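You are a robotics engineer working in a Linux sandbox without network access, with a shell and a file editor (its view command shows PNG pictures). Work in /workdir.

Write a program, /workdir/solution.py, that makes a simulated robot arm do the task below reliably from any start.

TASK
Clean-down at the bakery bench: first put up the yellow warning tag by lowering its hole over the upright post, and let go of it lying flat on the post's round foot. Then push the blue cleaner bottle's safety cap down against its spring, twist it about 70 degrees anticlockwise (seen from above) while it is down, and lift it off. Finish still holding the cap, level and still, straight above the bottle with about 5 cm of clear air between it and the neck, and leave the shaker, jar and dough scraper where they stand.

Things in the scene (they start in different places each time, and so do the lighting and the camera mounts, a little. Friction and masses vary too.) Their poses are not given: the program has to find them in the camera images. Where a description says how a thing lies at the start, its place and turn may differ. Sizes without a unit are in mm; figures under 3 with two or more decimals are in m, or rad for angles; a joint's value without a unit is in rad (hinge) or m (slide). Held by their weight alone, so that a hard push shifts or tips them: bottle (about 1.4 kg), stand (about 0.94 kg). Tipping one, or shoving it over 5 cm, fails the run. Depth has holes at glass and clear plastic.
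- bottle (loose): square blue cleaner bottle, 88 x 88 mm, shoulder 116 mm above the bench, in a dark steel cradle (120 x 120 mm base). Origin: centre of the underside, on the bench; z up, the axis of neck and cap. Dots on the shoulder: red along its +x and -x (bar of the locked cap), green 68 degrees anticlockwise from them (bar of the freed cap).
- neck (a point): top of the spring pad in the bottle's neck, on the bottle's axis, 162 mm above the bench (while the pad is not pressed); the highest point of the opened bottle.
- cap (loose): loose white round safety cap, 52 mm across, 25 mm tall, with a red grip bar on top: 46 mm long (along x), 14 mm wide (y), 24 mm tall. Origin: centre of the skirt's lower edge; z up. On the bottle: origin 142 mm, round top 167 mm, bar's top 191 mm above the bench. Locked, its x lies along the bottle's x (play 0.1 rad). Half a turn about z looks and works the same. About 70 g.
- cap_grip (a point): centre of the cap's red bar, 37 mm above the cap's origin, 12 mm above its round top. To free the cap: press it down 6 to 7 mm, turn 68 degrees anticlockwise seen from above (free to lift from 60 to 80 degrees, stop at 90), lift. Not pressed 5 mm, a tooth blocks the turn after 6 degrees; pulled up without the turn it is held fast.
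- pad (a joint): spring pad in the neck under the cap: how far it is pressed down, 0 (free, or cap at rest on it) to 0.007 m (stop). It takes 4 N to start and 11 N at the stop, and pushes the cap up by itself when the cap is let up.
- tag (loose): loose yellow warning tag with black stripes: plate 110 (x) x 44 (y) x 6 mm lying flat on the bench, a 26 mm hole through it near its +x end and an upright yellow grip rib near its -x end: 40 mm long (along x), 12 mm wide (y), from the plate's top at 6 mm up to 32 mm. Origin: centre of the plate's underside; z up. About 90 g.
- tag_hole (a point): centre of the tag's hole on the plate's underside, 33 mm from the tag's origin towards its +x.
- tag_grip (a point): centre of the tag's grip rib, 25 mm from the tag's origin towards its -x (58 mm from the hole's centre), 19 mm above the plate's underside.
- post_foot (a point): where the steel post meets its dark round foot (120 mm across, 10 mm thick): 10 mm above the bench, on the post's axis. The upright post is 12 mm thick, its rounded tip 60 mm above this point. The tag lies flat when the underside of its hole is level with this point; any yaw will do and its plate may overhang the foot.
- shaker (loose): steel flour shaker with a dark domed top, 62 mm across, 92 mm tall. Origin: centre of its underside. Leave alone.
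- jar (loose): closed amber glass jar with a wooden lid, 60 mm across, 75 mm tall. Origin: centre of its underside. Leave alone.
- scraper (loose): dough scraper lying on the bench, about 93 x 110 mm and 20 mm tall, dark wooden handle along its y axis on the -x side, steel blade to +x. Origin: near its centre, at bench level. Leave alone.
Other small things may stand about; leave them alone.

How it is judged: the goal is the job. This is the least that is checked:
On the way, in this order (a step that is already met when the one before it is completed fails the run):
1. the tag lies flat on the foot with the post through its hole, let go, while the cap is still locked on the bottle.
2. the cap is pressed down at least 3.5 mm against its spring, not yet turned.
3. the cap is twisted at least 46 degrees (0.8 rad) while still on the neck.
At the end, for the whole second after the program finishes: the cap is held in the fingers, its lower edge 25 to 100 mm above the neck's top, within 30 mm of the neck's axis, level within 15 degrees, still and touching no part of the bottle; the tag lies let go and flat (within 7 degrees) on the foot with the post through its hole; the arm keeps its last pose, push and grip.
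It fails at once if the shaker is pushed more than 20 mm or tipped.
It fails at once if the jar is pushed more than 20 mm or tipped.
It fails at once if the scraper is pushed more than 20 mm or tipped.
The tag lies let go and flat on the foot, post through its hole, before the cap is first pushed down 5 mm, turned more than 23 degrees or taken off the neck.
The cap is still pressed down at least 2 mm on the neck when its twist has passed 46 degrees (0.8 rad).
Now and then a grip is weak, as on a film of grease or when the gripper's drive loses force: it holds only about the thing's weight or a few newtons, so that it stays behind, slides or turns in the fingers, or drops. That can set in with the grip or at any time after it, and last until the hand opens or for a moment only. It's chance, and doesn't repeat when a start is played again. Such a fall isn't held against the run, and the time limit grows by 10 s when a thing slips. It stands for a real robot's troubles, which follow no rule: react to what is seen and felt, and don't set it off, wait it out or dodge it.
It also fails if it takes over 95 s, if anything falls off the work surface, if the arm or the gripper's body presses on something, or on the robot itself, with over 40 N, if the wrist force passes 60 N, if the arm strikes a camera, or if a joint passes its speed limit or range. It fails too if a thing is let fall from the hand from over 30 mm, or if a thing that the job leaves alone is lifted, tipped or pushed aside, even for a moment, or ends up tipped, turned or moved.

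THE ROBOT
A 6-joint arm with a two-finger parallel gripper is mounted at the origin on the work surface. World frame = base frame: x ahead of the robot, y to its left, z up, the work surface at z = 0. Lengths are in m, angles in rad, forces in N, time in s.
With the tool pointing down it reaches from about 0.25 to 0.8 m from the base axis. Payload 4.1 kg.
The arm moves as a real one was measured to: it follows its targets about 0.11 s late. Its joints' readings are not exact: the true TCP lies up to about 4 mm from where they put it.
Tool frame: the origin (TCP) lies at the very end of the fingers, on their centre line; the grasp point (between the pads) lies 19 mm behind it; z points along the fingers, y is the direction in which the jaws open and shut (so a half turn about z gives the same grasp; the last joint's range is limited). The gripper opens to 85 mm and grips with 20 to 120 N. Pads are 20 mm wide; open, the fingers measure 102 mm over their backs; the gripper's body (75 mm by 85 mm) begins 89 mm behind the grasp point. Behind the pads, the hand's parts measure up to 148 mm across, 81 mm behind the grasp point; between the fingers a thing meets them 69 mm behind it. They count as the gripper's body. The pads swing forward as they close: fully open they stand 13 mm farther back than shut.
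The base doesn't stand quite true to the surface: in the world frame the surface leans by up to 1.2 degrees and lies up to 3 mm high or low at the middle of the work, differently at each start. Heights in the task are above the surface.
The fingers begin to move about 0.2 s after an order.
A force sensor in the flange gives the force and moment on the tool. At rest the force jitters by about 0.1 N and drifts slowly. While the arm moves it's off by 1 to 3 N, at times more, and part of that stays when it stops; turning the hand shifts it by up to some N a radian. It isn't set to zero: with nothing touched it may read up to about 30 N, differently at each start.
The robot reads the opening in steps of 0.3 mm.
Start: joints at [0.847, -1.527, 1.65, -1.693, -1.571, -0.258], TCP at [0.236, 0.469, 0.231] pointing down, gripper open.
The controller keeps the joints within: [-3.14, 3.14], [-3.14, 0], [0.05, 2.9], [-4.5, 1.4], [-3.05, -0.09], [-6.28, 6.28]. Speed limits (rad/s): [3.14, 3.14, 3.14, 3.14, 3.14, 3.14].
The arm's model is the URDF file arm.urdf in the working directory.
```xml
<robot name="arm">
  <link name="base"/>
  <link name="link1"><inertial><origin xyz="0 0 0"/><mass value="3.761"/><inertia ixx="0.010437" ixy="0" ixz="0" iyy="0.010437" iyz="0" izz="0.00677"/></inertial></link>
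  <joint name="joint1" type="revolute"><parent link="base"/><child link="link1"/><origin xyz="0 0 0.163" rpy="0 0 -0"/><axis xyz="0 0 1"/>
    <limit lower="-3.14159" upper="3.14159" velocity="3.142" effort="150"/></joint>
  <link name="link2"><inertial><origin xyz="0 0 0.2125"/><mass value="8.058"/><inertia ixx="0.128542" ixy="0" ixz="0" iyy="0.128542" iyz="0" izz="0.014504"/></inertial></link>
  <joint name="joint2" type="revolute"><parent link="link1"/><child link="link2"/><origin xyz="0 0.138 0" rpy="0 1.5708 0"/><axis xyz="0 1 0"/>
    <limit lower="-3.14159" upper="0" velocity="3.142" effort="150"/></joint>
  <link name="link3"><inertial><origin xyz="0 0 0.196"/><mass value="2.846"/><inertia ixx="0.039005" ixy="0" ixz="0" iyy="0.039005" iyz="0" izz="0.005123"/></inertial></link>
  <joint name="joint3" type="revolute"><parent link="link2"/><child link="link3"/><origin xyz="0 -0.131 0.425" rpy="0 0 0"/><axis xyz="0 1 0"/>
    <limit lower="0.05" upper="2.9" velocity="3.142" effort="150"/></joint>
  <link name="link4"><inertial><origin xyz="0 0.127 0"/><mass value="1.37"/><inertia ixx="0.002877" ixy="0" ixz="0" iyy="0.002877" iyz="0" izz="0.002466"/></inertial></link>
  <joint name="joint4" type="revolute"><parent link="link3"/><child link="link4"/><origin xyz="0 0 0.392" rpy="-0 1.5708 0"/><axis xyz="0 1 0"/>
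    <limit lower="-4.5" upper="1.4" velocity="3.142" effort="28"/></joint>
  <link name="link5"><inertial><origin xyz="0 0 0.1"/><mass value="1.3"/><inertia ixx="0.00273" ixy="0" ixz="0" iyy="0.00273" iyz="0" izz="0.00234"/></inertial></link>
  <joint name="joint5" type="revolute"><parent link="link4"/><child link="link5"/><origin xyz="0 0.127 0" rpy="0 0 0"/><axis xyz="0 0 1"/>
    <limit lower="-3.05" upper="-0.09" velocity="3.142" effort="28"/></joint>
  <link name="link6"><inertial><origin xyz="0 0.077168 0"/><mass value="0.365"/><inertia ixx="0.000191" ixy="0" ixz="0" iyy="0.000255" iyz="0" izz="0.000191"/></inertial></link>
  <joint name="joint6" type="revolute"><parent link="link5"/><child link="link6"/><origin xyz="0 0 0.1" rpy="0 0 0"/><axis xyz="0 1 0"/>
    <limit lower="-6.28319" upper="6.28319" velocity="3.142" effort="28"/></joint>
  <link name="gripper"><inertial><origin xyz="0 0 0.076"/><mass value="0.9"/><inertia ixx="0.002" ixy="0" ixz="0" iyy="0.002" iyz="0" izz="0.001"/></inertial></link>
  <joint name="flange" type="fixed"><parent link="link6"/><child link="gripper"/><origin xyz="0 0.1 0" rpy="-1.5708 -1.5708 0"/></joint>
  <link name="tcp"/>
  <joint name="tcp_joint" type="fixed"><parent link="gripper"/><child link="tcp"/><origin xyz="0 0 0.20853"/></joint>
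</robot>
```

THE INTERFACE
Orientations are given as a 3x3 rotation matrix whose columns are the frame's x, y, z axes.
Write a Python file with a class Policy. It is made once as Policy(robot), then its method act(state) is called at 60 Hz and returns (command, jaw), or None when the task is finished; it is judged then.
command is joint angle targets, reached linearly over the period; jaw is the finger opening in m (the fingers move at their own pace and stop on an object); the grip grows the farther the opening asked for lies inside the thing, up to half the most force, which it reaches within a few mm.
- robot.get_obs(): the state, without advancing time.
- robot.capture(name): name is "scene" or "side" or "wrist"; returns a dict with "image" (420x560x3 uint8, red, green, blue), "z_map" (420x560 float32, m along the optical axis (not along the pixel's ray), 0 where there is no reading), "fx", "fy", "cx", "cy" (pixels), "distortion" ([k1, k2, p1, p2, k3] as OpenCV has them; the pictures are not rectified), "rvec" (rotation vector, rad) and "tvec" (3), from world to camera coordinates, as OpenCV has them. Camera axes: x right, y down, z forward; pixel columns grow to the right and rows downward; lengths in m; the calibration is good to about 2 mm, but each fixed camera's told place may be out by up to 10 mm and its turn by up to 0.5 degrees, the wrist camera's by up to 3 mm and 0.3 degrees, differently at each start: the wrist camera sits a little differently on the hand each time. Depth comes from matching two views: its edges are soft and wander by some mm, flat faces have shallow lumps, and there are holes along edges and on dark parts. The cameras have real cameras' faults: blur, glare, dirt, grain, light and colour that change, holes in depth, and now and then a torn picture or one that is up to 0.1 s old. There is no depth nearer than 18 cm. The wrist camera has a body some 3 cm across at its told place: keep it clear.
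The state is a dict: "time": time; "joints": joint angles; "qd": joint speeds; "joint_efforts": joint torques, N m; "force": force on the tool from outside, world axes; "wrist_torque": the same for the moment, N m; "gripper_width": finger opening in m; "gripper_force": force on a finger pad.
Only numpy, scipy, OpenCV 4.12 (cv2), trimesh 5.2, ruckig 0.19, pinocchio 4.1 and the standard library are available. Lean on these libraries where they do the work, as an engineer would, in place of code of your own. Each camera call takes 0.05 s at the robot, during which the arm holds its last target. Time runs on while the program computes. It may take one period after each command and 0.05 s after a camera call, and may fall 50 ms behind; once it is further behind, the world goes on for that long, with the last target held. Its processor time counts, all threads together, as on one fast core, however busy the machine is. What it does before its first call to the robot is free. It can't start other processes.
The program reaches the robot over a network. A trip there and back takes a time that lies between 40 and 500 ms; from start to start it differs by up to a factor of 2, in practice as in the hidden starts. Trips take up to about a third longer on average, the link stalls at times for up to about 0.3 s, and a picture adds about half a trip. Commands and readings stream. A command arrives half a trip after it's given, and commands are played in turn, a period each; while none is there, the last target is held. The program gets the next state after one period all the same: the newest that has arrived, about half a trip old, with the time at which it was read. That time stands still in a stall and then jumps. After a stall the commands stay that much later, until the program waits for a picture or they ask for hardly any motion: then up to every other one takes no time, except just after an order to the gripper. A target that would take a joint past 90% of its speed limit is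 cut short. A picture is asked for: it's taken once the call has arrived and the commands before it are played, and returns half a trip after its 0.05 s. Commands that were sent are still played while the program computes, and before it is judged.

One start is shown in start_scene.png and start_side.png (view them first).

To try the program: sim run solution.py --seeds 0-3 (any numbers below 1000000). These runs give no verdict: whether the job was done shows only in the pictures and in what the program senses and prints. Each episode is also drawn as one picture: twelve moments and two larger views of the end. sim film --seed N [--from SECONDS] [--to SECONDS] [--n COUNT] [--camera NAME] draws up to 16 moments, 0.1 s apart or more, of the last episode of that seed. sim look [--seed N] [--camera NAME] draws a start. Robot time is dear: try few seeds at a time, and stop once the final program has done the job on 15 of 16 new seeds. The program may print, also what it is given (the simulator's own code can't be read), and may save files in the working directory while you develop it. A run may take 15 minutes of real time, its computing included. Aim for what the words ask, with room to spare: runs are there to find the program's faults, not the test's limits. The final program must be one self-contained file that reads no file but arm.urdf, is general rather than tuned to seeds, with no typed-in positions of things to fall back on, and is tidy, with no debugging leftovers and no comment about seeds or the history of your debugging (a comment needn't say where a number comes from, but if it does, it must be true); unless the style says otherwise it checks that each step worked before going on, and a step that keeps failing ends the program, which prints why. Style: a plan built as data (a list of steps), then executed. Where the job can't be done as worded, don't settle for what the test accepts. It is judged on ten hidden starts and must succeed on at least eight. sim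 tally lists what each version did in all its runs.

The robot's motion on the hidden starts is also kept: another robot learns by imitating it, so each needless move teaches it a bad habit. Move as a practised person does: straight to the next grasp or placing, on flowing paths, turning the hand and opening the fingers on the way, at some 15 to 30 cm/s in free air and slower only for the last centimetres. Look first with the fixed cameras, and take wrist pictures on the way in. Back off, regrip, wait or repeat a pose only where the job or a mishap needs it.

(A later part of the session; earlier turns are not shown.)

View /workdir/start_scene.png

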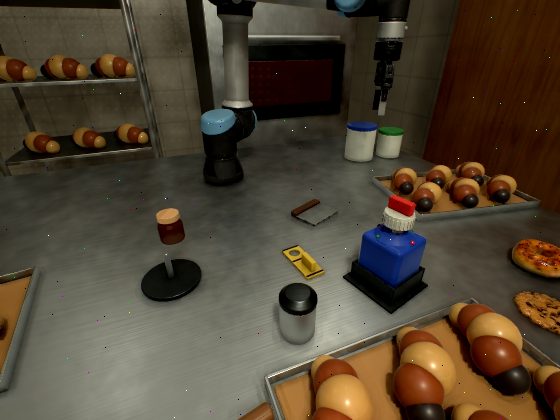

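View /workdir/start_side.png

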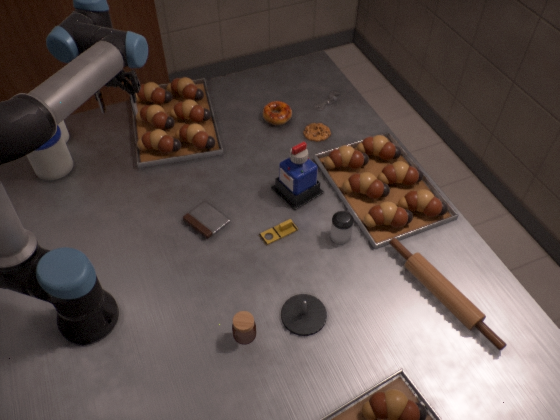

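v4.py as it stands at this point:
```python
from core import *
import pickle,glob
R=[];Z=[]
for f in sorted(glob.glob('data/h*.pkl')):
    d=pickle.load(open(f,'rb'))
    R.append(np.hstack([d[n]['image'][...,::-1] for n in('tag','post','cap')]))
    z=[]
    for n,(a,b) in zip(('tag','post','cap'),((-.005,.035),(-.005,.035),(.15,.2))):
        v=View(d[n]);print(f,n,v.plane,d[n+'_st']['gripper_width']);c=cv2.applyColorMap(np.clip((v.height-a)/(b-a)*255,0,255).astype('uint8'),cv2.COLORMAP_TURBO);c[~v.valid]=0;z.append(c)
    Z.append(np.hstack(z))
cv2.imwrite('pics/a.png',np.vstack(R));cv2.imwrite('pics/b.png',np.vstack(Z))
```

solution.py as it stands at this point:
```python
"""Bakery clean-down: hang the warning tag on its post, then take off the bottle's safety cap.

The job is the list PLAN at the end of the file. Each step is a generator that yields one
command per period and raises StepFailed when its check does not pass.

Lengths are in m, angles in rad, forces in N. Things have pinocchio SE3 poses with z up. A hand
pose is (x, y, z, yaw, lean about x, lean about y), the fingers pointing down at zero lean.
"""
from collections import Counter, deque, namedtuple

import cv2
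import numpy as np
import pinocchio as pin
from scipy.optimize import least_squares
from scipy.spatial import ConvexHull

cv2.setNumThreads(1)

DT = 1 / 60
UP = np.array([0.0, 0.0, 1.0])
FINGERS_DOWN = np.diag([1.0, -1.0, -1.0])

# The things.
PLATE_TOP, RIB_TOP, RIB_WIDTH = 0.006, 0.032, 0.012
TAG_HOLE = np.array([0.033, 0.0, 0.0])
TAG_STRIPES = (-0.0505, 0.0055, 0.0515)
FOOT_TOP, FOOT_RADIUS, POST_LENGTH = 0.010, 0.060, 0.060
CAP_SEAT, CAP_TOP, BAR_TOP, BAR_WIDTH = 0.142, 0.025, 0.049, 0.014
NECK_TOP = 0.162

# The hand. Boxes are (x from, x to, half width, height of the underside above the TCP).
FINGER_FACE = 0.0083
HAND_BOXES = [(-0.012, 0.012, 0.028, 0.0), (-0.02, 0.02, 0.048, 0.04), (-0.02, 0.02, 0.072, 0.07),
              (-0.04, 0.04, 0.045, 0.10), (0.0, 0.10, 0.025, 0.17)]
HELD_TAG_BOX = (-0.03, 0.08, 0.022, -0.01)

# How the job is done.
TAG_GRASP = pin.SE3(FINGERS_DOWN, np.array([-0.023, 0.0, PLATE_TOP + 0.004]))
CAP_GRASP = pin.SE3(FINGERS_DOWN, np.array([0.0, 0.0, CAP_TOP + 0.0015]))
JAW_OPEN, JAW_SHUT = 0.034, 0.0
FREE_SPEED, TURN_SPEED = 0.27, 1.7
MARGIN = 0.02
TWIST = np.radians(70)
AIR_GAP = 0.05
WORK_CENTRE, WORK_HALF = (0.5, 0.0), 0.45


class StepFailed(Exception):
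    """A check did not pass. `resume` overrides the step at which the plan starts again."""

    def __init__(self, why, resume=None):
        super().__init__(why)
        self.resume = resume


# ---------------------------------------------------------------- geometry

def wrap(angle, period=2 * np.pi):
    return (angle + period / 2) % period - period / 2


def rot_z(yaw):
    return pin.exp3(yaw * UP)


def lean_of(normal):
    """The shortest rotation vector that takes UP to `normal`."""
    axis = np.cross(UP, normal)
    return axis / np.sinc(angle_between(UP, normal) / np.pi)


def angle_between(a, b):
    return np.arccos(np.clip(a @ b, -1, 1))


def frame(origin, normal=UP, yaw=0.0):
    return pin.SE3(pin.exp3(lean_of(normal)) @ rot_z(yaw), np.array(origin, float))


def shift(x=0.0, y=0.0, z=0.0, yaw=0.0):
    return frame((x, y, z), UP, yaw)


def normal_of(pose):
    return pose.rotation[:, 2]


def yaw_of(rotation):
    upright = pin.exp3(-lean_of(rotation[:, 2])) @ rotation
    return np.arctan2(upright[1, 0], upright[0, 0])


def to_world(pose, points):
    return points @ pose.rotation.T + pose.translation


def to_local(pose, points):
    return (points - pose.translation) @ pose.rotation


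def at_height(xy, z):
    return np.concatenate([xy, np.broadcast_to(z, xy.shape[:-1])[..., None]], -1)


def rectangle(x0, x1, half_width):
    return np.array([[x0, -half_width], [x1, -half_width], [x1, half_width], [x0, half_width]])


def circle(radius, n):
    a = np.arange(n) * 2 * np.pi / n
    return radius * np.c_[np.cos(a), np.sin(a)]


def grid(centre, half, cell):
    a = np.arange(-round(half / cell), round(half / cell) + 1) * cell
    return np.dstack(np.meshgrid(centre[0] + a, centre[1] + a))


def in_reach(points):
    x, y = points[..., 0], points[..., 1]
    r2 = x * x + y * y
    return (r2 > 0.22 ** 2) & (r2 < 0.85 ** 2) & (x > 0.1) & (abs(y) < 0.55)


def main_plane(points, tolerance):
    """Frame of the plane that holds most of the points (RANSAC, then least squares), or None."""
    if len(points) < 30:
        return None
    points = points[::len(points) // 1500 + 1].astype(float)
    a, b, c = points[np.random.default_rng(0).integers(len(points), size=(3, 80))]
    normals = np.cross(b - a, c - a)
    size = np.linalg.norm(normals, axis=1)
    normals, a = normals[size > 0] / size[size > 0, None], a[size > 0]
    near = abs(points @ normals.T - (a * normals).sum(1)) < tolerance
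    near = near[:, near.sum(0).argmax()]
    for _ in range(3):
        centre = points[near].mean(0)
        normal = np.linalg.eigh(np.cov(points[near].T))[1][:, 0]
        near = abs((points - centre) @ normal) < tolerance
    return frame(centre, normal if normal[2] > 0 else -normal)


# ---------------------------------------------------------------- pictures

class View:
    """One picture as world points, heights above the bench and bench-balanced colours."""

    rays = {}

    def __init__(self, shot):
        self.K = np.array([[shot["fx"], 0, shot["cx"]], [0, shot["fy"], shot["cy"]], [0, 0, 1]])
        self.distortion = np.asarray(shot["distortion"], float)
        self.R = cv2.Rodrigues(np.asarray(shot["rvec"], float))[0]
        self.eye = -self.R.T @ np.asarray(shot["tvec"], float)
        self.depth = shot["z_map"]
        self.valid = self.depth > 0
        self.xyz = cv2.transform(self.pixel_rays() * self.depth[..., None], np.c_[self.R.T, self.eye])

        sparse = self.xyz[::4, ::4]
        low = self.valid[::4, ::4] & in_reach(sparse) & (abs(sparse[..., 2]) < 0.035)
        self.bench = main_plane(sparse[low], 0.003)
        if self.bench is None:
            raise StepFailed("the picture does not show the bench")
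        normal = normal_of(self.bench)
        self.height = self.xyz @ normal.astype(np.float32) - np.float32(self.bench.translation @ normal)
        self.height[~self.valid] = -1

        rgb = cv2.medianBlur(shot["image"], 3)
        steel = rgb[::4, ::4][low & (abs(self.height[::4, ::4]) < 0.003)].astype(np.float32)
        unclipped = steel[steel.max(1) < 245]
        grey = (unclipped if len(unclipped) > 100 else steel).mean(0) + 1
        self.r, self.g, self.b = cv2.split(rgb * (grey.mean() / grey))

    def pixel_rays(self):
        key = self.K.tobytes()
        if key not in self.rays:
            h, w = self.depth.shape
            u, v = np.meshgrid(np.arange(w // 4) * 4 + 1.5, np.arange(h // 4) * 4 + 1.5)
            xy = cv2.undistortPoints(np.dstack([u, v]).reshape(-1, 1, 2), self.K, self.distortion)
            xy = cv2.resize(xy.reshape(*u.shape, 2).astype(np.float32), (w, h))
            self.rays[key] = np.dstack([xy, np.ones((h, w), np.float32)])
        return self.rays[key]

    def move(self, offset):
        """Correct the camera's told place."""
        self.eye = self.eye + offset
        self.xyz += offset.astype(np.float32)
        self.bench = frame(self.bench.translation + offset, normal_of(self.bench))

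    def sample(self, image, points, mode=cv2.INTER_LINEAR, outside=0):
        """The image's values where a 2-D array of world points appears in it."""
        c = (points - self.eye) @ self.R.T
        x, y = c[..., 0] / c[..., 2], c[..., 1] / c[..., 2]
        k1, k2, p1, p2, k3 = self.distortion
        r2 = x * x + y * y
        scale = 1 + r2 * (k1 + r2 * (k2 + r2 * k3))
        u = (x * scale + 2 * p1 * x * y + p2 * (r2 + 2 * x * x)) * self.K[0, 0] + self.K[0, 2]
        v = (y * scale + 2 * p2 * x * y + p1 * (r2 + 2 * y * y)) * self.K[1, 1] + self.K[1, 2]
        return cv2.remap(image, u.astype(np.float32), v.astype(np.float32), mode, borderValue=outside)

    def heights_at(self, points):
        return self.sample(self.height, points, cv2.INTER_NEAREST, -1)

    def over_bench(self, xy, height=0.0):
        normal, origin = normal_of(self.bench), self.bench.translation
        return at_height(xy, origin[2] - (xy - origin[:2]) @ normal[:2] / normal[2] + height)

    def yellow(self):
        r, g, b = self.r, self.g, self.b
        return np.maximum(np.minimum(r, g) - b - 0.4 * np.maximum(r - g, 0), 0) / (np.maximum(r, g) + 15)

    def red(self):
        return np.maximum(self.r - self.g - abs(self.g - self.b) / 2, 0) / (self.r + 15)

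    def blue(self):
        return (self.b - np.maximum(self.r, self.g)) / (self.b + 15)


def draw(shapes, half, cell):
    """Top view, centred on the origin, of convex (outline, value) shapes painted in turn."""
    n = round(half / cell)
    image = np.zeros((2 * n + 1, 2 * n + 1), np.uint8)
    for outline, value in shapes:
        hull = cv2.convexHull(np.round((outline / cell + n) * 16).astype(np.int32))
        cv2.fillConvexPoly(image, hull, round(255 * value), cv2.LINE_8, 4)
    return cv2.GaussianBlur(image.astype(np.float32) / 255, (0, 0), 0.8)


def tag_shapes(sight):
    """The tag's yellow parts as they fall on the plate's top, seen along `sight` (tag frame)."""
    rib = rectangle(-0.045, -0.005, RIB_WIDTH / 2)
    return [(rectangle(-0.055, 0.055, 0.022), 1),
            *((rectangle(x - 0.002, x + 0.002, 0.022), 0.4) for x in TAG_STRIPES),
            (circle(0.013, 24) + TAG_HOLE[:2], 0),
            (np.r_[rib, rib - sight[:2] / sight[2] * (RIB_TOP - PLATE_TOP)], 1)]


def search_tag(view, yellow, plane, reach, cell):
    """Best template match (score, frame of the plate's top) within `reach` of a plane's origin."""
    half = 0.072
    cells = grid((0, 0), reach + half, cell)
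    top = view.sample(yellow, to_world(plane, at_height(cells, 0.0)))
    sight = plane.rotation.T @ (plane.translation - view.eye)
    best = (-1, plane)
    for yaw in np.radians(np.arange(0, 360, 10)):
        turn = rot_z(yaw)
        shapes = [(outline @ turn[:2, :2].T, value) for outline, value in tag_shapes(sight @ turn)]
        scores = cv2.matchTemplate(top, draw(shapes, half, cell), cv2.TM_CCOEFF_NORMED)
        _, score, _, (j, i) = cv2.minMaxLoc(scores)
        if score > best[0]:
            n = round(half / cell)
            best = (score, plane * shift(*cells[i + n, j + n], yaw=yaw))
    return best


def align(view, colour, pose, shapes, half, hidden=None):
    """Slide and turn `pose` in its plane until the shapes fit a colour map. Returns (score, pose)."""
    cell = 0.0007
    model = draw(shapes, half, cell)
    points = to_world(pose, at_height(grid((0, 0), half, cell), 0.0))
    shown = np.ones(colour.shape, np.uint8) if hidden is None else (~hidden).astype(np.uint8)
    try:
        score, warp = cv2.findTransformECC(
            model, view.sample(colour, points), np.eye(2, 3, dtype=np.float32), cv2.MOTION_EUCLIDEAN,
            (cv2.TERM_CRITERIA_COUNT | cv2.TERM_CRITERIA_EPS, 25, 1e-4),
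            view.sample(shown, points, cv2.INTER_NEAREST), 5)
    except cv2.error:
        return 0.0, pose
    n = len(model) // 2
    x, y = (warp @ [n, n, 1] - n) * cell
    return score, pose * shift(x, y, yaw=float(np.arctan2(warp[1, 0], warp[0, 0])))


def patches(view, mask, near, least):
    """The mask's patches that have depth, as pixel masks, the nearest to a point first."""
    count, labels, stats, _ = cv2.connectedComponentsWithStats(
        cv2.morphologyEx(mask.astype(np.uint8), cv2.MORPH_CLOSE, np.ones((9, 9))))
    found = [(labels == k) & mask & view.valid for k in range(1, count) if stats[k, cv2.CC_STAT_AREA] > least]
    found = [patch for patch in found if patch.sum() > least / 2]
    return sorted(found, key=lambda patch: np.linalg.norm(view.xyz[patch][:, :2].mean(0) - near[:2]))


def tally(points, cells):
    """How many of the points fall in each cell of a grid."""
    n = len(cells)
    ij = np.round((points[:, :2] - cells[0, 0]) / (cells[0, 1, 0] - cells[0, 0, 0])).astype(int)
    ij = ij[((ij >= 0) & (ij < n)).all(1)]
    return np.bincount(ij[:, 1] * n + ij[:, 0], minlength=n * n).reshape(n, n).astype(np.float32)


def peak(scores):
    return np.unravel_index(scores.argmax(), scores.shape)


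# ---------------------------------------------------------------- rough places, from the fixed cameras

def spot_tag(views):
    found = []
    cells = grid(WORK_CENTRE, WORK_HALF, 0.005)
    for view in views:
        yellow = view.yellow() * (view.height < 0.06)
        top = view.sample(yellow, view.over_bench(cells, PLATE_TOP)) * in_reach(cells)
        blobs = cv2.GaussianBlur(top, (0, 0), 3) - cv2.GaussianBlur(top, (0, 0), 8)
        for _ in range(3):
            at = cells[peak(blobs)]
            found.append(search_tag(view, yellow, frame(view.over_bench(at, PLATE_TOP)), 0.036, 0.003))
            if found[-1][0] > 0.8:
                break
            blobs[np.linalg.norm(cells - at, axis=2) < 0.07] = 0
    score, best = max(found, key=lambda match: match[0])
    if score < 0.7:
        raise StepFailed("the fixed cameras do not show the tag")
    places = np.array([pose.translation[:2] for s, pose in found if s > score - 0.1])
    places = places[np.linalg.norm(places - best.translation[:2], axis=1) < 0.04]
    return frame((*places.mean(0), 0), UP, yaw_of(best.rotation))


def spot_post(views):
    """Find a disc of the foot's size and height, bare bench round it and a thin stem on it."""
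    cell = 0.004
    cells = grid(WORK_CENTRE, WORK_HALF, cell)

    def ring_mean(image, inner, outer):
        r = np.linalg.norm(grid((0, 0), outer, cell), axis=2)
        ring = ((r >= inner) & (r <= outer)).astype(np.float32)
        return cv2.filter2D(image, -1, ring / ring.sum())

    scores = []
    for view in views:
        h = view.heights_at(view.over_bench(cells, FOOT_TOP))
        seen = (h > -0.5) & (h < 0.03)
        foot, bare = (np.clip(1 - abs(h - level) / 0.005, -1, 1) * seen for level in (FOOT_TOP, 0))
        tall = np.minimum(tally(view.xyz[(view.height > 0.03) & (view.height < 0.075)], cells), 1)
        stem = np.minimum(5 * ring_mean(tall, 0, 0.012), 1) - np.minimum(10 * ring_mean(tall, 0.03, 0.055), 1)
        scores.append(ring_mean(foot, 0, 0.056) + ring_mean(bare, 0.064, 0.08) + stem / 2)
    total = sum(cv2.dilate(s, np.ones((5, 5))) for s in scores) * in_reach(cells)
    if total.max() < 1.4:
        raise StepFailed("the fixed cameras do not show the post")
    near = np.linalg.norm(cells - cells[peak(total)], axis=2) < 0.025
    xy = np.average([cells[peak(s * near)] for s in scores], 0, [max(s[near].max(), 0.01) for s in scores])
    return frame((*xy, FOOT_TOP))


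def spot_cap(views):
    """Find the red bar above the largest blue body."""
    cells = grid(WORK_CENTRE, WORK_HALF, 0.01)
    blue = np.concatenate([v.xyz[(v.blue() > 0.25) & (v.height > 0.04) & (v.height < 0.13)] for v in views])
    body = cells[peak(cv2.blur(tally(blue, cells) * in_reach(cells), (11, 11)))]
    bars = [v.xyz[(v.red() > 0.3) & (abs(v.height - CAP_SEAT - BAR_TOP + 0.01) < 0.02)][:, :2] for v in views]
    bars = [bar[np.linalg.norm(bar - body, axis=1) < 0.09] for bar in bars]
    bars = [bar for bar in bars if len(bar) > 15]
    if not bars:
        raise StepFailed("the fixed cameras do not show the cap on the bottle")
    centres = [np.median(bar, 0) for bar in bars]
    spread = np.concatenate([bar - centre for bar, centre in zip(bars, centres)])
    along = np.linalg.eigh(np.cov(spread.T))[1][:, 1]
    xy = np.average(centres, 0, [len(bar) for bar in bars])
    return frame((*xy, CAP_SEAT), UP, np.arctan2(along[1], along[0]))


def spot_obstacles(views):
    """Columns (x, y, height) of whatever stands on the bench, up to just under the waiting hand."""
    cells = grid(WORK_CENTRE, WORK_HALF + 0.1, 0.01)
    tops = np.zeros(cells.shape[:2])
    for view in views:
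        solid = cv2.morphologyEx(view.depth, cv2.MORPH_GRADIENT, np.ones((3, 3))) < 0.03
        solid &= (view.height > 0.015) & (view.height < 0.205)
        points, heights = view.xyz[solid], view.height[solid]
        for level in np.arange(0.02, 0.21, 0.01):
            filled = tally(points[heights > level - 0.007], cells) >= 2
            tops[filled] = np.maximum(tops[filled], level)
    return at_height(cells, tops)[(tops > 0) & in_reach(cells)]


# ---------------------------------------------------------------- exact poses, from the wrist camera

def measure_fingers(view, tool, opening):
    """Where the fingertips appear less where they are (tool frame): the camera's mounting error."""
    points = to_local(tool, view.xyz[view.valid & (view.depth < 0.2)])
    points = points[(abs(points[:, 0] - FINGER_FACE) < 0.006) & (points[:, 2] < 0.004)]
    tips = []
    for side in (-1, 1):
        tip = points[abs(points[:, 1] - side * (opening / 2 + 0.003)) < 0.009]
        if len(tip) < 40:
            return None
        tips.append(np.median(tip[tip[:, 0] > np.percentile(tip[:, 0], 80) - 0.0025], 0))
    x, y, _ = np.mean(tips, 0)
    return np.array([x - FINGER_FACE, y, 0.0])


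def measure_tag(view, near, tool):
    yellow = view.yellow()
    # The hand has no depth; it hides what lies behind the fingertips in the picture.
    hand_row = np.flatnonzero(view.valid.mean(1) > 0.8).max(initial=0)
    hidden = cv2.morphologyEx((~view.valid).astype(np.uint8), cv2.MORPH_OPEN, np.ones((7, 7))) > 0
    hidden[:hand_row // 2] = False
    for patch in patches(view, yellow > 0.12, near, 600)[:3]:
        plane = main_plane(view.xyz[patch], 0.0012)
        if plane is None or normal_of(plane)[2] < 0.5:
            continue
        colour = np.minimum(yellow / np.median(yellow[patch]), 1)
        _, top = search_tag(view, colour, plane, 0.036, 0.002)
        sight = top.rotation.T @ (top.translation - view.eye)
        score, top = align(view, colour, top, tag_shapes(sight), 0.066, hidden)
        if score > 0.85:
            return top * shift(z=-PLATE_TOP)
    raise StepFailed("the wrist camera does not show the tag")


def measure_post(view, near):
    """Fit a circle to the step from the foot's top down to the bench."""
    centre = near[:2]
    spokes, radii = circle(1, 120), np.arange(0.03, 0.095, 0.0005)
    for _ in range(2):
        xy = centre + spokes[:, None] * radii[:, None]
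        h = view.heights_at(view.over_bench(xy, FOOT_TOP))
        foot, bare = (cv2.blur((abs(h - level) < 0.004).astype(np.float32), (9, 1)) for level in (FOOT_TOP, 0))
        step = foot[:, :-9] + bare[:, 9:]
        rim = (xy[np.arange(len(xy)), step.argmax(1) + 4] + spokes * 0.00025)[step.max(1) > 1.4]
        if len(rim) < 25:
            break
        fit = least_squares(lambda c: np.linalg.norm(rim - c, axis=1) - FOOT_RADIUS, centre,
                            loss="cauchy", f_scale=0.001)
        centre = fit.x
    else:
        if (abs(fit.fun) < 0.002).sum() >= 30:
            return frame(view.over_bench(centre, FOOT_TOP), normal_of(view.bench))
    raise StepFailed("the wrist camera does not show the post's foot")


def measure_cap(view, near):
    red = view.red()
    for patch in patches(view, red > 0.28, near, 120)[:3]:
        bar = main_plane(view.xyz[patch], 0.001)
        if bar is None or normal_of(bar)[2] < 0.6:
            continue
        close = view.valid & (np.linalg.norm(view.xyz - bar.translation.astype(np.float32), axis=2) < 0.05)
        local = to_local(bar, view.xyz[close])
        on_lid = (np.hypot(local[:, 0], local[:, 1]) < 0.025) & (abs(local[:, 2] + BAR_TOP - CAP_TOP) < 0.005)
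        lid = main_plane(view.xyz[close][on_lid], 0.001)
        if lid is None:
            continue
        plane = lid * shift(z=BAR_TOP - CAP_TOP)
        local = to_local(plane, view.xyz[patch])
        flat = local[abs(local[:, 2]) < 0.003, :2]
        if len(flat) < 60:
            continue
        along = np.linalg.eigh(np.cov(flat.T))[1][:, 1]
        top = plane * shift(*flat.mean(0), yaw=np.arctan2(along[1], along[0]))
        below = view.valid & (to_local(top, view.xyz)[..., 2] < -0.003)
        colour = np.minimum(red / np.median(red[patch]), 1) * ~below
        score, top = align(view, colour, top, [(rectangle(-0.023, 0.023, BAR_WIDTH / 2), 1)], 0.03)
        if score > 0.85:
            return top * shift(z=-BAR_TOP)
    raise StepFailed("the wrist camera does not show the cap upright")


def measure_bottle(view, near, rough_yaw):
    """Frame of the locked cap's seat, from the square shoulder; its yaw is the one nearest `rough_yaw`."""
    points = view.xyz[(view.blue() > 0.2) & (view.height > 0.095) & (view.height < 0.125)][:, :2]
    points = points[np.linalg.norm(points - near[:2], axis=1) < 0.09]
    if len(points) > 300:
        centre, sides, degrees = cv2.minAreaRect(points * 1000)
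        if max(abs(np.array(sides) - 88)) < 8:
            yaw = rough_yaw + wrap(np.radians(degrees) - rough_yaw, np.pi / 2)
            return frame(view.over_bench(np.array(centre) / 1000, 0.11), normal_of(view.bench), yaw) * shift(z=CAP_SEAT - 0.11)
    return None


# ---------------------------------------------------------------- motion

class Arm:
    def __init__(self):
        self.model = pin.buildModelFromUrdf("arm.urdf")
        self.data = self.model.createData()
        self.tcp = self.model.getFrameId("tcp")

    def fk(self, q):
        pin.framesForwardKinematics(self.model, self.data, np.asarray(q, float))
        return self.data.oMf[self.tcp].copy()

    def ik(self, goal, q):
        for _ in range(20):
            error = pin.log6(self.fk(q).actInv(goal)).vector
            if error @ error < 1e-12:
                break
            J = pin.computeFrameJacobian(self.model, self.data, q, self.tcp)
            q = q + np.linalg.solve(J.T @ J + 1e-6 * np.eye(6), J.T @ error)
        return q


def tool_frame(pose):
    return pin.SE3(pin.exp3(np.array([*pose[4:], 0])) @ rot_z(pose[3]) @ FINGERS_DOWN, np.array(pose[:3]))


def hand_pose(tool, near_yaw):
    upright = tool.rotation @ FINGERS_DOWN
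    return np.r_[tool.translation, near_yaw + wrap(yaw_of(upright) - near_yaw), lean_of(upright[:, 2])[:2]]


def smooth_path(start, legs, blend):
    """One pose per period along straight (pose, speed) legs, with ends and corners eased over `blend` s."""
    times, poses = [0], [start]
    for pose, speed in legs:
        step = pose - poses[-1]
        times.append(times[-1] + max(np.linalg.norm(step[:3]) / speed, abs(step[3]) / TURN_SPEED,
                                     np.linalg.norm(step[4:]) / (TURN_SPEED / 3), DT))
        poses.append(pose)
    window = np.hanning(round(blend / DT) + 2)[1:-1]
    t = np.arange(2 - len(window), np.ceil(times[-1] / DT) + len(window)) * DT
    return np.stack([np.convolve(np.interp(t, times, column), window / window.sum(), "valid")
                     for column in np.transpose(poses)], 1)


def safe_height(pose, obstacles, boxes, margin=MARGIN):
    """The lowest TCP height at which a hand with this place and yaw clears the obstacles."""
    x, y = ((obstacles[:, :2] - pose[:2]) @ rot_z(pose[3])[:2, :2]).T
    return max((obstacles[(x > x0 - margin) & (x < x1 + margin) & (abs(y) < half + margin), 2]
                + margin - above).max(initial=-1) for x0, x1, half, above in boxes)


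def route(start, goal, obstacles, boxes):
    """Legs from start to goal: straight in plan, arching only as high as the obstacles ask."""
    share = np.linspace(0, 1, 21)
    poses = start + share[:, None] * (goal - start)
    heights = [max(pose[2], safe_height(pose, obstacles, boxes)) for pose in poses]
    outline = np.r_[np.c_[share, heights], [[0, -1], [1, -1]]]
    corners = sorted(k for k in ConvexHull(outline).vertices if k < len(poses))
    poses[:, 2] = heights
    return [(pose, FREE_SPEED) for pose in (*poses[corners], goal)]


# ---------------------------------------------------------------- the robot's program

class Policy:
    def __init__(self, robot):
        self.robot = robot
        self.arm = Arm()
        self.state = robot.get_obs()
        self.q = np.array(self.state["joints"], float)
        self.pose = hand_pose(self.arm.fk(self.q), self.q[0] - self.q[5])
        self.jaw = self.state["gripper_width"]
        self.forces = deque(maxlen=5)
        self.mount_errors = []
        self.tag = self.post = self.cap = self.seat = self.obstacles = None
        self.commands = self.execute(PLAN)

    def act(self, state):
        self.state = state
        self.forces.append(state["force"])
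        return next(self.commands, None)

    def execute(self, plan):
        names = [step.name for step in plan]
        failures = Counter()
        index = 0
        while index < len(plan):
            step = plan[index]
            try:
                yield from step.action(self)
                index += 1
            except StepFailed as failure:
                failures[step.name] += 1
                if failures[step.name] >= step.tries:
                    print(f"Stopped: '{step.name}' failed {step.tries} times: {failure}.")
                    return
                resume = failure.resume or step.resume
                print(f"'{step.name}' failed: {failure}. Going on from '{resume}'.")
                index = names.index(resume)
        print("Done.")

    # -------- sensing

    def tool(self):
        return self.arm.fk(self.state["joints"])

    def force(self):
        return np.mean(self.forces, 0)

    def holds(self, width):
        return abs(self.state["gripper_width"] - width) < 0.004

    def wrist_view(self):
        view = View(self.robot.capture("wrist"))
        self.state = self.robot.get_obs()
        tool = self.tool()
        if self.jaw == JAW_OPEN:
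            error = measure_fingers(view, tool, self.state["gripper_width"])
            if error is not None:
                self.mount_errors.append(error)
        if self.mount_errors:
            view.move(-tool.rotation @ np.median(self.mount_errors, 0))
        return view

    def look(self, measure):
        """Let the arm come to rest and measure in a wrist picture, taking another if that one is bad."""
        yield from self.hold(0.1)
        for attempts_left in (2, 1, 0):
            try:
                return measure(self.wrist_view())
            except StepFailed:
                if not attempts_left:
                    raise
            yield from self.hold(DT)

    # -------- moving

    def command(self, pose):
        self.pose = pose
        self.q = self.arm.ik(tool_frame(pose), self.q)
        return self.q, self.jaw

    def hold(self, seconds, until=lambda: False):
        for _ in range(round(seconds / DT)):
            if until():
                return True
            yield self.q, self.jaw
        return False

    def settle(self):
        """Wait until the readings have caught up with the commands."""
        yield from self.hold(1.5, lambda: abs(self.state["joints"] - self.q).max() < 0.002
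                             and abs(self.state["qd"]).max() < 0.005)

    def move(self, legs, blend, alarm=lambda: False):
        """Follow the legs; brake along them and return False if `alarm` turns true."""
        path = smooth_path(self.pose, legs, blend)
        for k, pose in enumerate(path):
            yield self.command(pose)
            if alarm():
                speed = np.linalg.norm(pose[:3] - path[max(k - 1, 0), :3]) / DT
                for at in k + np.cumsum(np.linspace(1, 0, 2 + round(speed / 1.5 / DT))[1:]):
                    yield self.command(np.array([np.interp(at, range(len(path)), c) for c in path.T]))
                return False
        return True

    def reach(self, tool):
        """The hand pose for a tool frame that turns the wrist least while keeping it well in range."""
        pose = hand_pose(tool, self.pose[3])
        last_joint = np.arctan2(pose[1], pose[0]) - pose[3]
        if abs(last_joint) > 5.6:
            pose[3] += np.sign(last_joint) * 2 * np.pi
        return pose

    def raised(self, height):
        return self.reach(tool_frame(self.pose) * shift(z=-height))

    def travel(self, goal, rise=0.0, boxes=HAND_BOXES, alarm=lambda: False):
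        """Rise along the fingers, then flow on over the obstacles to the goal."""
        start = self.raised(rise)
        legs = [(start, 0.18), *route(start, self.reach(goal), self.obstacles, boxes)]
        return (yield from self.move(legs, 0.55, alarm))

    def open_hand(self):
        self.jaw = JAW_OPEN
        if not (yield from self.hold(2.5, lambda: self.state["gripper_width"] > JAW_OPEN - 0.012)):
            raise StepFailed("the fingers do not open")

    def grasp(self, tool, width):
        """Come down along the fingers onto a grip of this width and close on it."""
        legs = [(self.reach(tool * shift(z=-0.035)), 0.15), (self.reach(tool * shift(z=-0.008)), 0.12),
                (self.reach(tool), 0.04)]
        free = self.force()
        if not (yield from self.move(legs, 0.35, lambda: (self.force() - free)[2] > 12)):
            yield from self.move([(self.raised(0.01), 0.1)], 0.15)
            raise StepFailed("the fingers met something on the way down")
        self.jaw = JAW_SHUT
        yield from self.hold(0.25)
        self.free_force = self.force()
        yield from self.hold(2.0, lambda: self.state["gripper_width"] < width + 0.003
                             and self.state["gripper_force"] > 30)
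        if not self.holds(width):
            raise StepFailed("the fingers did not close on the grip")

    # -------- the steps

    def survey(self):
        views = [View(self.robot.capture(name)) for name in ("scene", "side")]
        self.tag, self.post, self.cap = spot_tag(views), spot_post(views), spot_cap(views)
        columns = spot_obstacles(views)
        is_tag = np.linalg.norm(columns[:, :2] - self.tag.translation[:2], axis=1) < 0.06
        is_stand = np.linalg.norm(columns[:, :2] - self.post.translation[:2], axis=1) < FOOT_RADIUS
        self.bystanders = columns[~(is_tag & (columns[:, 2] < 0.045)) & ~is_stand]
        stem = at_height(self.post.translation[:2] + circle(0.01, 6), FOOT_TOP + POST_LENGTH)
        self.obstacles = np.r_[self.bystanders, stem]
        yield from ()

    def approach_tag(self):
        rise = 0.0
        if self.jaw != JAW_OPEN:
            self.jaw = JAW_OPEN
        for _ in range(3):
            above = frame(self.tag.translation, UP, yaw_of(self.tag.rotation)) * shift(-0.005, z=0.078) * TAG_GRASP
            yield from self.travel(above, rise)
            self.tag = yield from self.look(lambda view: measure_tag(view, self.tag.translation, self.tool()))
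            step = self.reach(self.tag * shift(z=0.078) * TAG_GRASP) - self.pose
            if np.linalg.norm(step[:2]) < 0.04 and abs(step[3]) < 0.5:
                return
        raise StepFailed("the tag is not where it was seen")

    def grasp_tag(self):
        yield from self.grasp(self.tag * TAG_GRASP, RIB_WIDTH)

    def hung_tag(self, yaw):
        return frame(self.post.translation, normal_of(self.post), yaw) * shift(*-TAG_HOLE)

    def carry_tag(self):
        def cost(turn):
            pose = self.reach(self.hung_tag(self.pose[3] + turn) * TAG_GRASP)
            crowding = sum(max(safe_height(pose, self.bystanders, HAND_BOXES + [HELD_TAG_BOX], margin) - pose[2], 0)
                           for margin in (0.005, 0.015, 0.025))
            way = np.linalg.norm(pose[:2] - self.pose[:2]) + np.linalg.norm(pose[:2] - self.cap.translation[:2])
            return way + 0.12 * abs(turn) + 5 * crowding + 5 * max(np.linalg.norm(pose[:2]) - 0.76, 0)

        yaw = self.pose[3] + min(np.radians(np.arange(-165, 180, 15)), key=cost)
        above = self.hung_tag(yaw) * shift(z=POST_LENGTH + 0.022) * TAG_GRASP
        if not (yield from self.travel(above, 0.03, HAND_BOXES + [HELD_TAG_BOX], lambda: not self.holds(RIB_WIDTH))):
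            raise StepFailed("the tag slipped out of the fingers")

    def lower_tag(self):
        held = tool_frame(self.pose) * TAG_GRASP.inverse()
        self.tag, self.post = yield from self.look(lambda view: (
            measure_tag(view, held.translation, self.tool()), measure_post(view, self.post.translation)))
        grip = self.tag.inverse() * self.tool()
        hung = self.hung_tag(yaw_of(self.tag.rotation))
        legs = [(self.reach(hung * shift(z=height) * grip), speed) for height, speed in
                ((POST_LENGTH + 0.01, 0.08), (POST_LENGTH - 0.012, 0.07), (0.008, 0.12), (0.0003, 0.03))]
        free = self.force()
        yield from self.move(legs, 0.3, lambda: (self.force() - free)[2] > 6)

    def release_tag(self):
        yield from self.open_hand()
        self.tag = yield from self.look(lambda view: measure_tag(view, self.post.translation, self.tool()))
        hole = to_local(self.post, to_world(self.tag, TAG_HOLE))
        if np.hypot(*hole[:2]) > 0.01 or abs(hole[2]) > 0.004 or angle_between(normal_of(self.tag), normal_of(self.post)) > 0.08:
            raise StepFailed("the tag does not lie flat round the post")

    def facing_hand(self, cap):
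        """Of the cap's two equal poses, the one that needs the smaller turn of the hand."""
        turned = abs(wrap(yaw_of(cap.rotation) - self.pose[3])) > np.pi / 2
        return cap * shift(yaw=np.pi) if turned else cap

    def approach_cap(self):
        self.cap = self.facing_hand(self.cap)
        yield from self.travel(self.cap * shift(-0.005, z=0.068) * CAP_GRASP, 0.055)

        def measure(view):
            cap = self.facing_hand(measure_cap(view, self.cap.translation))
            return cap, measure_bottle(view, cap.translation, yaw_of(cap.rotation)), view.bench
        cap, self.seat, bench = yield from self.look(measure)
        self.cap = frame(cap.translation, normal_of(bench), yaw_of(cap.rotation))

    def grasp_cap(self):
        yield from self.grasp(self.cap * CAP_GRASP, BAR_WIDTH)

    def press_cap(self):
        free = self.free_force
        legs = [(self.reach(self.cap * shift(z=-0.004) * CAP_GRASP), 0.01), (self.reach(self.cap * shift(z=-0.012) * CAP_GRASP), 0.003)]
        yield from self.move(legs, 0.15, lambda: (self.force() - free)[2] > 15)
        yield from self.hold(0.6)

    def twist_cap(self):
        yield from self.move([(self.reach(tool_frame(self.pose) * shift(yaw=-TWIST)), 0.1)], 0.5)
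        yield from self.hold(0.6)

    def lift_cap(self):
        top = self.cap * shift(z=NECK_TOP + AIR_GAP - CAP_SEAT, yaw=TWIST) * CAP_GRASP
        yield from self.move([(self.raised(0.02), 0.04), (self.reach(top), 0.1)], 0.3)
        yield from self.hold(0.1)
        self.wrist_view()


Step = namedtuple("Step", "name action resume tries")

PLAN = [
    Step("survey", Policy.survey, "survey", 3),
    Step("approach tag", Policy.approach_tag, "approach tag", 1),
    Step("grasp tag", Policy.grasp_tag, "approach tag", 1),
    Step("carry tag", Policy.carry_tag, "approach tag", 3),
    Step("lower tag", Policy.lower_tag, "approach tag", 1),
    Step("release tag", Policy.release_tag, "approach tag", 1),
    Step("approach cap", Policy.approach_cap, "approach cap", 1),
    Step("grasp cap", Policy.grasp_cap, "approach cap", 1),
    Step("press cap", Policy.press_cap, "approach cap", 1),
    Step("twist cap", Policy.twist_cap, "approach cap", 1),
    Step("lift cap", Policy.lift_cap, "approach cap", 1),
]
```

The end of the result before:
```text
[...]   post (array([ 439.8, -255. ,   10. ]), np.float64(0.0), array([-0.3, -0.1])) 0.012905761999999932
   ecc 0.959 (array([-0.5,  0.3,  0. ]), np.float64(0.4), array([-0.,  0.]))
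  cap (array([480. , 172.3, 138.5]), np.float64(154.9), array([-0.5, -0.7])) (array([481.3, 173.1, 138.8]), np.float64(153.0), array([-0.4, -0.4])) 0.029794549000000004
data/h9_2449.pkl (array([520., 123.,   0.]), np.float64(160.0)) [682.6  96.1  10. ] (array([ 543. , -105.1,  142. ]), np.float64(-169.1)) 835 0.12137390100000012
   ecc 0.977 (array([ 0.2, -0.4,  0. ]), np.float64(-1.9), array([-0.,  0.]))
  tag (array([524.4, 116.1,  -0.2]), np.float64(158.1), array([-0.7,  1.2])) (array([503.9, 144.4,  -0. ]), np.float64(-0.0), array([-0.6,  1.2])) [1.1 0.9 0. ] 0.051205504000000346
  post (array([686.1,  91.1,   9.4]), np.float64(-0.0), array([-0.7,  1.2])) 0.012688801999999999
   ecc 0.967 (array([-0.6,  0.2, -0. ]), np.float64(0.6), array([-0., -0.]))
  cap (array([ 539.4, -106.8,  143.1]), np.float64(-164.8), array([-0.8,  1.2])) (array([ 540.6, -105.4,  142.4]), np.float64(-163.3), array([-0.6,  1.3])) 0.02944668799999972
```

```bash
cd /workdir; mkdir -p runs; cat > mkdev.sh <<'E'
#!/bin/bash
# dev build: solution + logging (+ optional injected mishap file)
(cat solution.py; cat <<'X'

import pickle, os, time as _t
np.set_printoptions(precision=1,suppress=True,linewidth=170)
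def _P(T): return None if T is None else (T.translation*1e3,round(float(np.degrees(yaw_of(T.rotation))),1),np.degrees(lean_of(normal_of(T)))[:2])
class _R:
    def __init__(s,r,o): s.r=r;s.o=o
    def get_obs(s): return s.r.get_obs()
    def capture(s,n):
        c=s.r.capture(n);s.o.shots.append((n,s.o.cur,c,s.r.get_obs()));return c
_Base=Policy
def _wrap(step):
    def f(self):
        self.cur=step.name;print(f"{self.state['time']:.2f} {step.name}")
        yield from step.action(self)
    return step._replace(action=f)
PLAN=[_wrap(s) for s in PLAN]
def _spy(n):
    f=globals()[n]
    def g(*a,**k):
        r=f(*a,**k);print('     ',n,_P(r) if isinstance(r,pin.SE3) else (r*1e3 if isinstance(r,np.ndarray) else r));return r
    globals()[n]=g
for _n in('measure_tag','measure_post','measure_cap','measure_bottle','measure_fingers'): _spy(_n)
class Policy(_Base):
    def __init__(s,r):
        s.shots=[];s.log=[];s.cur='';super().__init__(_R(r,s))
    def inject(s,c): return c
    def act(s,st):
        c=super().act(st)
        if c is not None: c=s.inject(c)
        s.log.append((s.cur,st,s.pose.copy(),s.jaw))
        if c is None:
            import zlib
            name=f'runs/{int(_t.time())}_{os.getpid()}.pkl';print('log',name,'t',st['time'])
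            pickle.dump((s.shots,s.log),open(name,'wb'))
        return c
X
[ -n "$1" ] && cat $1) > dev.py
true
E
chmod +x mkdev.sh; ./mkdev.sh; sim run dev.py --seeds 0-1
cat > lg.py <<'E'
import sys,pickle
from solution import *
np.set_printoptions(precision=1,suppress=True,linewidth=200,floatmode='fixed')
shots,log=pickle.load(open(sys.argv[1],'rb'));A=Arm();keys=sys.argv[3:];n=int(sys.argv[2]);f0=None
for k,(c,st,p,j) in enumerate(log):
    if any(x in c for x in keys):
        if f0 is None: f0=st['force'];m0=st['wrist_torque']
        if k%n==0:
            h=hand_pose(A.fk(st['joints']),p[3])
            print(f"{st['time']:.2f} {c:12s}",p[:3]*1e3,h[:3]*1e3,np.degrees([p[3],h[3]]),'F',st['force']-f0,'M',(st['wrist_torque']-m0)*100,f"w {st['gripper_width']*1e3:.1f} g {st['gripper_force']:.1f}")
E
cat > sh.py <<'E'
import sys,pickle,cv2,numpy as np
ims=[]
for f in sys.argv[1:]:
    for n,c,s,st in pickle.load(open(f,'rb'))[0]:
        if n=='wrist':
            im=s['image'][:360,110:450,::-1].copy();cv2.putText(im,f"{c} {st['time']:.1f}",(3,15),0,.5,(0,0,255),2);ims.append(im)
while len(ims)%5: ims.append(ims[0]*0)
cv2.imwrite('pics/a.png',np.vstack([np.hstack(ims[i:i+5]) for i in range(0,len(ims),5)]))
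E
```

```text
seed 0: ran (11.68 s, 0.28 s of it while the program computed)
  peaks (forces smoothed over 0.04 s; joint_speed as a share of its limit): {'wrist_N': 6.79, 'joint_speed': 0.69}
  printed:
    0.00 survey
    0.00 approach tag
          measure_fingers [-0.7  0.9  0. ]
          measure_tag (array([437. , 115.6,   5.4]), -123.2, array([ 0.2, -0.1]))
    3.15 grasp tag
    4.68 carry tag
    'carry tag' failed: the tag slipped out of the fingers. Going on from 'approach tag'.
    4.72 approach tag
          measure_fingers [-0.6  0.7  0. ]
          measure_tag (array([437.4, 115.3,   5.4]), -123.2, array([ 0.1, -0.1]))
    5.90 grasp tag
    7.47 carry tag
    'carry tag' failed: the tag slipped out of the fingers. Going on from 'approach tag'.
    7.50 approach tag
          measure_fingers [-0.9  0.9  0. ]
          measure_tag (array([437.9, 114.9,   5.4]), -123.2, array([ 0.2, -0.1]))
    8.68 grasp tag
    10.26 carry tag
    Stopped: 'carry tag' failed 3 times: the tag slipped out of the fingers.
    log runs/1799216922_5781.pkl t 10.2917
seed 1: ran (13.49 s, 0.23 s of it while the program computed)
  peaks (forces smoothed over 0.04 s; joint_speed as a share of its limit): {'wrist_N': 4.6, 'joint_speed': 0.35}
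  printed:
    0.00 survey
    0.00 approach tag
          measure_fingers [-0.3 -2.2  0. ]
          measure_tag (array([ 592.7, -130.6,    1. ]), 142.4, array([-0.6,  1.3]))
    4.39 grasp tag
    6.08 carry tag
    'carry tag' failed: the tag slipped out of the fingers. Going on from 'approach tag'.
    6.11 approach tag
          measure_fingers [-0.2 -2.   0. ]
          measure_tag (array([ 592.4, -131.1,    0.9]), 142.2, array([-0.1,  1. ]))
    7.41 grasp tag
    9.06 carry tag
    'carry tag' failed: the tag slipped out of the fingers. Going on from 'approach tag'.
    9.09 approach tag
          measure_fingers [-0.3 -2.   0. ]
          measure_tag (array([ 591.9, -131.5,    1. ]), 142.3, array([-0.4,  1.4]))
    10.38 grasp tag
    11.98 carry tag
    Stopped: 'carry tag' failed 3 times: the tag slipped out of the fingers.
    log runs/1799216926_5780.pkl t 12.0167
seed 0 drawn, picture: /workdir/pics/film_14_0.png
seed 1 drawn, picture: /workdir/pics/film_14_1.png
2 run
```

```bash
cd /workdir; python3 lg.py runs/1799216922_5781.pkl 3 grasp carry | head -42
```

```text
2.96 grasp tag    [451.0 136.7  88.0] [450.6 137.2  88.2] [240.0 239.6] F [0.0 0.0 0.0] M [0.0 0.0 0.0] w 34.1 g 0.0
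3.25 grasp tag    [451.0 136.7  87.8] [451.0 136.7  88.0] [240.0 240.0] F [ 0.1 -0.0 -0.2] M [2.5 1.7 0.5] w 34.1 g 0.0
3.29 grasp tag    [450.9 136.7  86.7] [451.0 136.7  88.0] [239.9 240.0] F [-0.1  0.1 -0.3] M [ 1.7  2.8 -1.1] w 34.1 g 0.0
3.35 grasp tag    [450.8 136.5  83.9] [451.0 136.7  88.0] [239.7 240.0] F [ 0.1  0.1 -0.0] M [3.1 2.1 0.4] w 34.1 g 0.0
3.40 grasp tag    [450.7 136.3  79.2] [451.0 136.7  87.9] [239.2 240.0] F [ 0.0  0.0 -0.1] M [ 2.3  3.4 -0.3] w 34.1 g 0.0
3.45 grasp tag    [450.4 135.9  72.8] [451.0 136.7  87.6] [238.7 240.0] F [-0.1  0.1  0.3] M [2.9 3.8 0.8] w 34.1 g 0.0
3.50 grasp tag    [450.1 135.6  65.6] [451.1 136.7  86.4] [238.1 239.8] F [0.1 0.4 0.4] M [3.2 2.8 0.1] w 34.1 g 0.0
3.55 grasp tag    [449.9 135.2  58.3] [451.0 136.5  83.7] [237.5 239.6] F [ 0.2 -0.5  0.4] M [ 2.8  0.7 -0.3] w 34.1 g 0.0
3.60 grasp tag    [449.7 135.0  51.4] [450.9 136.3  79.4] [237.1 239.2] F [-0.6 -0.2  0.0] M [1.4 2.6 0.4] w 34.1 g 0.0
3.65 grasp tag    [449.6 134.8  44.8] [450.7 136.0  73.7] [236.9 238.7] F [-0.6 -0.2  0.2] M [3.2 2.9 0.4] w 34.1 g 0.0
3.70 grasp tag    [449.6 134.8  38.6] [450.4 135.7  67.0] [236.8 238.2] F [-0.2 -0.6  0.5] M [1.3 2.7 0.4] w 34.1 g 0.0
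3.75 grasp tag    [449.6 134.8  32.9] [450.1 135.3  60.0] [236.8 237.7] F [-0.3 -0.2 -0.4] M [ 1.6  3.1 -1.8] w 34.1 g 0.0
3.80 grasp tag    [449.6 134.8  27.9] [449.9 135.1  53.1] [236.8 237.3] F [-0.0 -0.7  0.4] M [ 0.2  4.4 -1.4] w 34.1 g 0.0
3.85 grasp tag    [449.6 134.8  23.9] [449.7 134.9  46.5] [236.8 237.0] F [ 0.1 -0.5  0.2] M [ 0.4  3.7 -0.1] w 34.1 g 0.0
3.90 grasp tag    [449.6 134.8  20.9] [449.6 134.8  40.2] [236.8 236.9] F [-0.2 -0.7 -0.9] M [ 0.8  4.0 -0.7] w 34.1 g 0.0
3.95 grasp tag    [449.6 134.8  18.7] [449.6 134.8  34.5] [236.8 236.8] F [-0.4  0.1 -0.5] M [ 1.3  3.7 -1.1] w 34.1 g 0.0
4.00 grasp tag    [449.6 134.8  17.2] [449.5 134.8  29.4] [236.8 236.8] F [-1.1  0.3 -0.5] M [ 2.6  2.9 -1.0] w 34.1 g 0.0
4.05 grasp tag    [449.6 134.8  16.2] [449.5 134.8  25.2] [236.8 236.8] F [-0.3 -0.2 -0.4] M [3.1 3.3 0.5] w 34.1 g 0.0
4.10 grasp tag    [449.6 134.8  15.7] [449.5 134.8  22.0] [236.8 236.8] F [-0.3 -0.6 -0.3] M [ 1.2  2.9 -0.0] w 34.1 g 0.0
4.15 grasp tag    [449.6 134.8  15.5] [449.5 134.8  19.6] [236.8 236.8] F [-0.4 -0.3 -0.3] M [4.0 2.1 0.2] w 34.1 g 0.0
4.20 grasp tag    [449.6 134.8  15.5] [449.5 134.8  17.9] [236.8 236.8] F [-0.2 -0.3  0.1] M [ 1.9  2.9 -1.5] w 34.1 g 0.0
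4.25 grasp tag    [449.6 134.8  15.5] [449.5 134.8  16.7] [236.8 236.8] F [-0.1 -0.4  0.1] M [1.3 3.0 0.9] w 34.1 g 0.0
4.30 grasp tag    [449.6 134.8  15.5] [449.5 134.8  16.0] [236.8 236.8] F [-0.2 -0.3 -0.1] M [ 0.9  1.7 -1.4] w 34.1 g 0.0
4.35 grasp tag    [449.6 134.8  15.5] [449.5 134.8  15.7] [236.8 236.8] F [-0.3 -0.5 -0.2] M [ 1.9  3.2 -0.6] w 34.1 g 0.0
4.40 grasp tag    [449.6 134.8  15.5] [449.6 134.8  15.6] [236.8 236.8] F [-0.6 -0.2 -0.1] M [2.0 3.0 0.4] w 34.1 g 0.0
4.45 grasp tag    [449.6 134.8  15.5] [449.6 134.8  15.5] [236.8 236.8] F [-0.4 -0.2 -0.2] M [2.0 3.0 0.3] w 34.1 g 0.0
4.50 grasp tag    [449.6 134.8  15.5] [449.6 134.8  15.5] [236.8 236.8] F [-0.3 -0.2 -0.1] M [ 1.3  2.4 -0.6] w 34.1 g 0.0
4.55 grasp tag    [449.6 134.8  15.5] [449.6 134.8  15.5] [236.8 236.8] F [-0.3 -0.2 -0.0] M [ 2.0  2.2 -1.2] w 29.3 g 0.0
4.60 grasp tag    [449.6 134.8  15.5] [449.6 134.8  15.5] [236.8 236.8] F [-0.3 -0.2 -0.3] M [1.1 2.3 0.3] w 21.8 g 0.0
4.65 grasp tag    [449.6 134.8  15.5] [449.6 134.8  15.5] [236.8 236.8] F [-0.3 -0.1 -0.2] M [ 1.8  2.6 -1.6] w 14.3 g 0.0
4.70 carry tag    [449.6 134.8  15.5] [449.8 134.8  15.8] [236.8 236.8] F [-2.1 -0.8  9.0] M [ 1.8 62.8 -2.7] w 7.8 g 62.1
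5.70 grasp tag    [452.4 139.0  93.4] [452.5 139.0  92.9] [236.8 236.8] F [-0.5 -0.3 -0.4] M [2.8 2.9 1.1] w 34.1 g 0.0
6.00 grasp tag    [452.3 139.0  93.2] [452.4 139.0  93.4] [236.8 236.8] F [-0.0 -0.3 -0.6] M [ 3.5  2.8 -0.4] w 34.1 g 0.0
6.05 grasp tag    [452.3 138.9  92.1] [452.4 139.0  93.4] [236.8 236.8] F [-0.3 -0.4 -0.6] M [ 2.3  3.3 -0.2] w 34.1 g 0.0
6.10 grasp tag    [452.1 138.6  89.4] [452.4 139.0  93.4] [236.8 236.8] F [-0.2 -0.1 -0.6] M [ 2.2  2.6 -0.2] w 34.1 g 0.0
6.15 grasp tag    [451.9 138.1  84.7] [452.4 139.0  93.4] [236.8 236.8] F [-0.1 -0.3 -0.6] M [ 3.3  2.3 -0.0] w 34.1 g 0.0
6.20 grasp tag    [451.5 137.4  78.3] [452.4 139.0  93.0] [236.8 236.8] F [-0.2 -0.3 -0.0] M [ 3.1  1.5 -0.0] w 34.1 g 0.0
6.25 grasp tag    [451.1 136.6  71.1] [452.4 138.9  91.8] [236.8 236.8] F [-0.6 -0.3  0.4] M [3.9 2.3 0.2] w 34.1 g 0.0
6.30 grasp tag    [450.7 135.9  63.7] [452.3 138.6  89.2] [236.8 236.8] F [-0.8 -0.5  0.9] M [4.6 2.4 1.1] w 34.1 g 0.0
6.35 grasp tag    [450.3 135.2  56.6] [452.1 138.1  84.9] [236.8 236.8] F [-0.5 -0.2  1.5] M [4.0 1.9 0.9] w 34.1 g 0.0
6.40 grasp tag    [450.1 134.8  49.7] [451.8 137.5  79.2] [236.8 236.8] F [-0.6 -0.2  0.2] M [ 3.2  2.6 -0.3] w 34.1 g 0.0
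6.45 grasp tag    [450.0 134.5  43.3] [451.4 136.8  72.4] [236.8 236.8] F [-0.5  0.2  0.1] M [ 1.9  2.1 -0.4] w 34.1 g 0.0
Exception ignored on flushing sys.stdout:
BrokenPipeError: [Errno 32] Broken pipe
```

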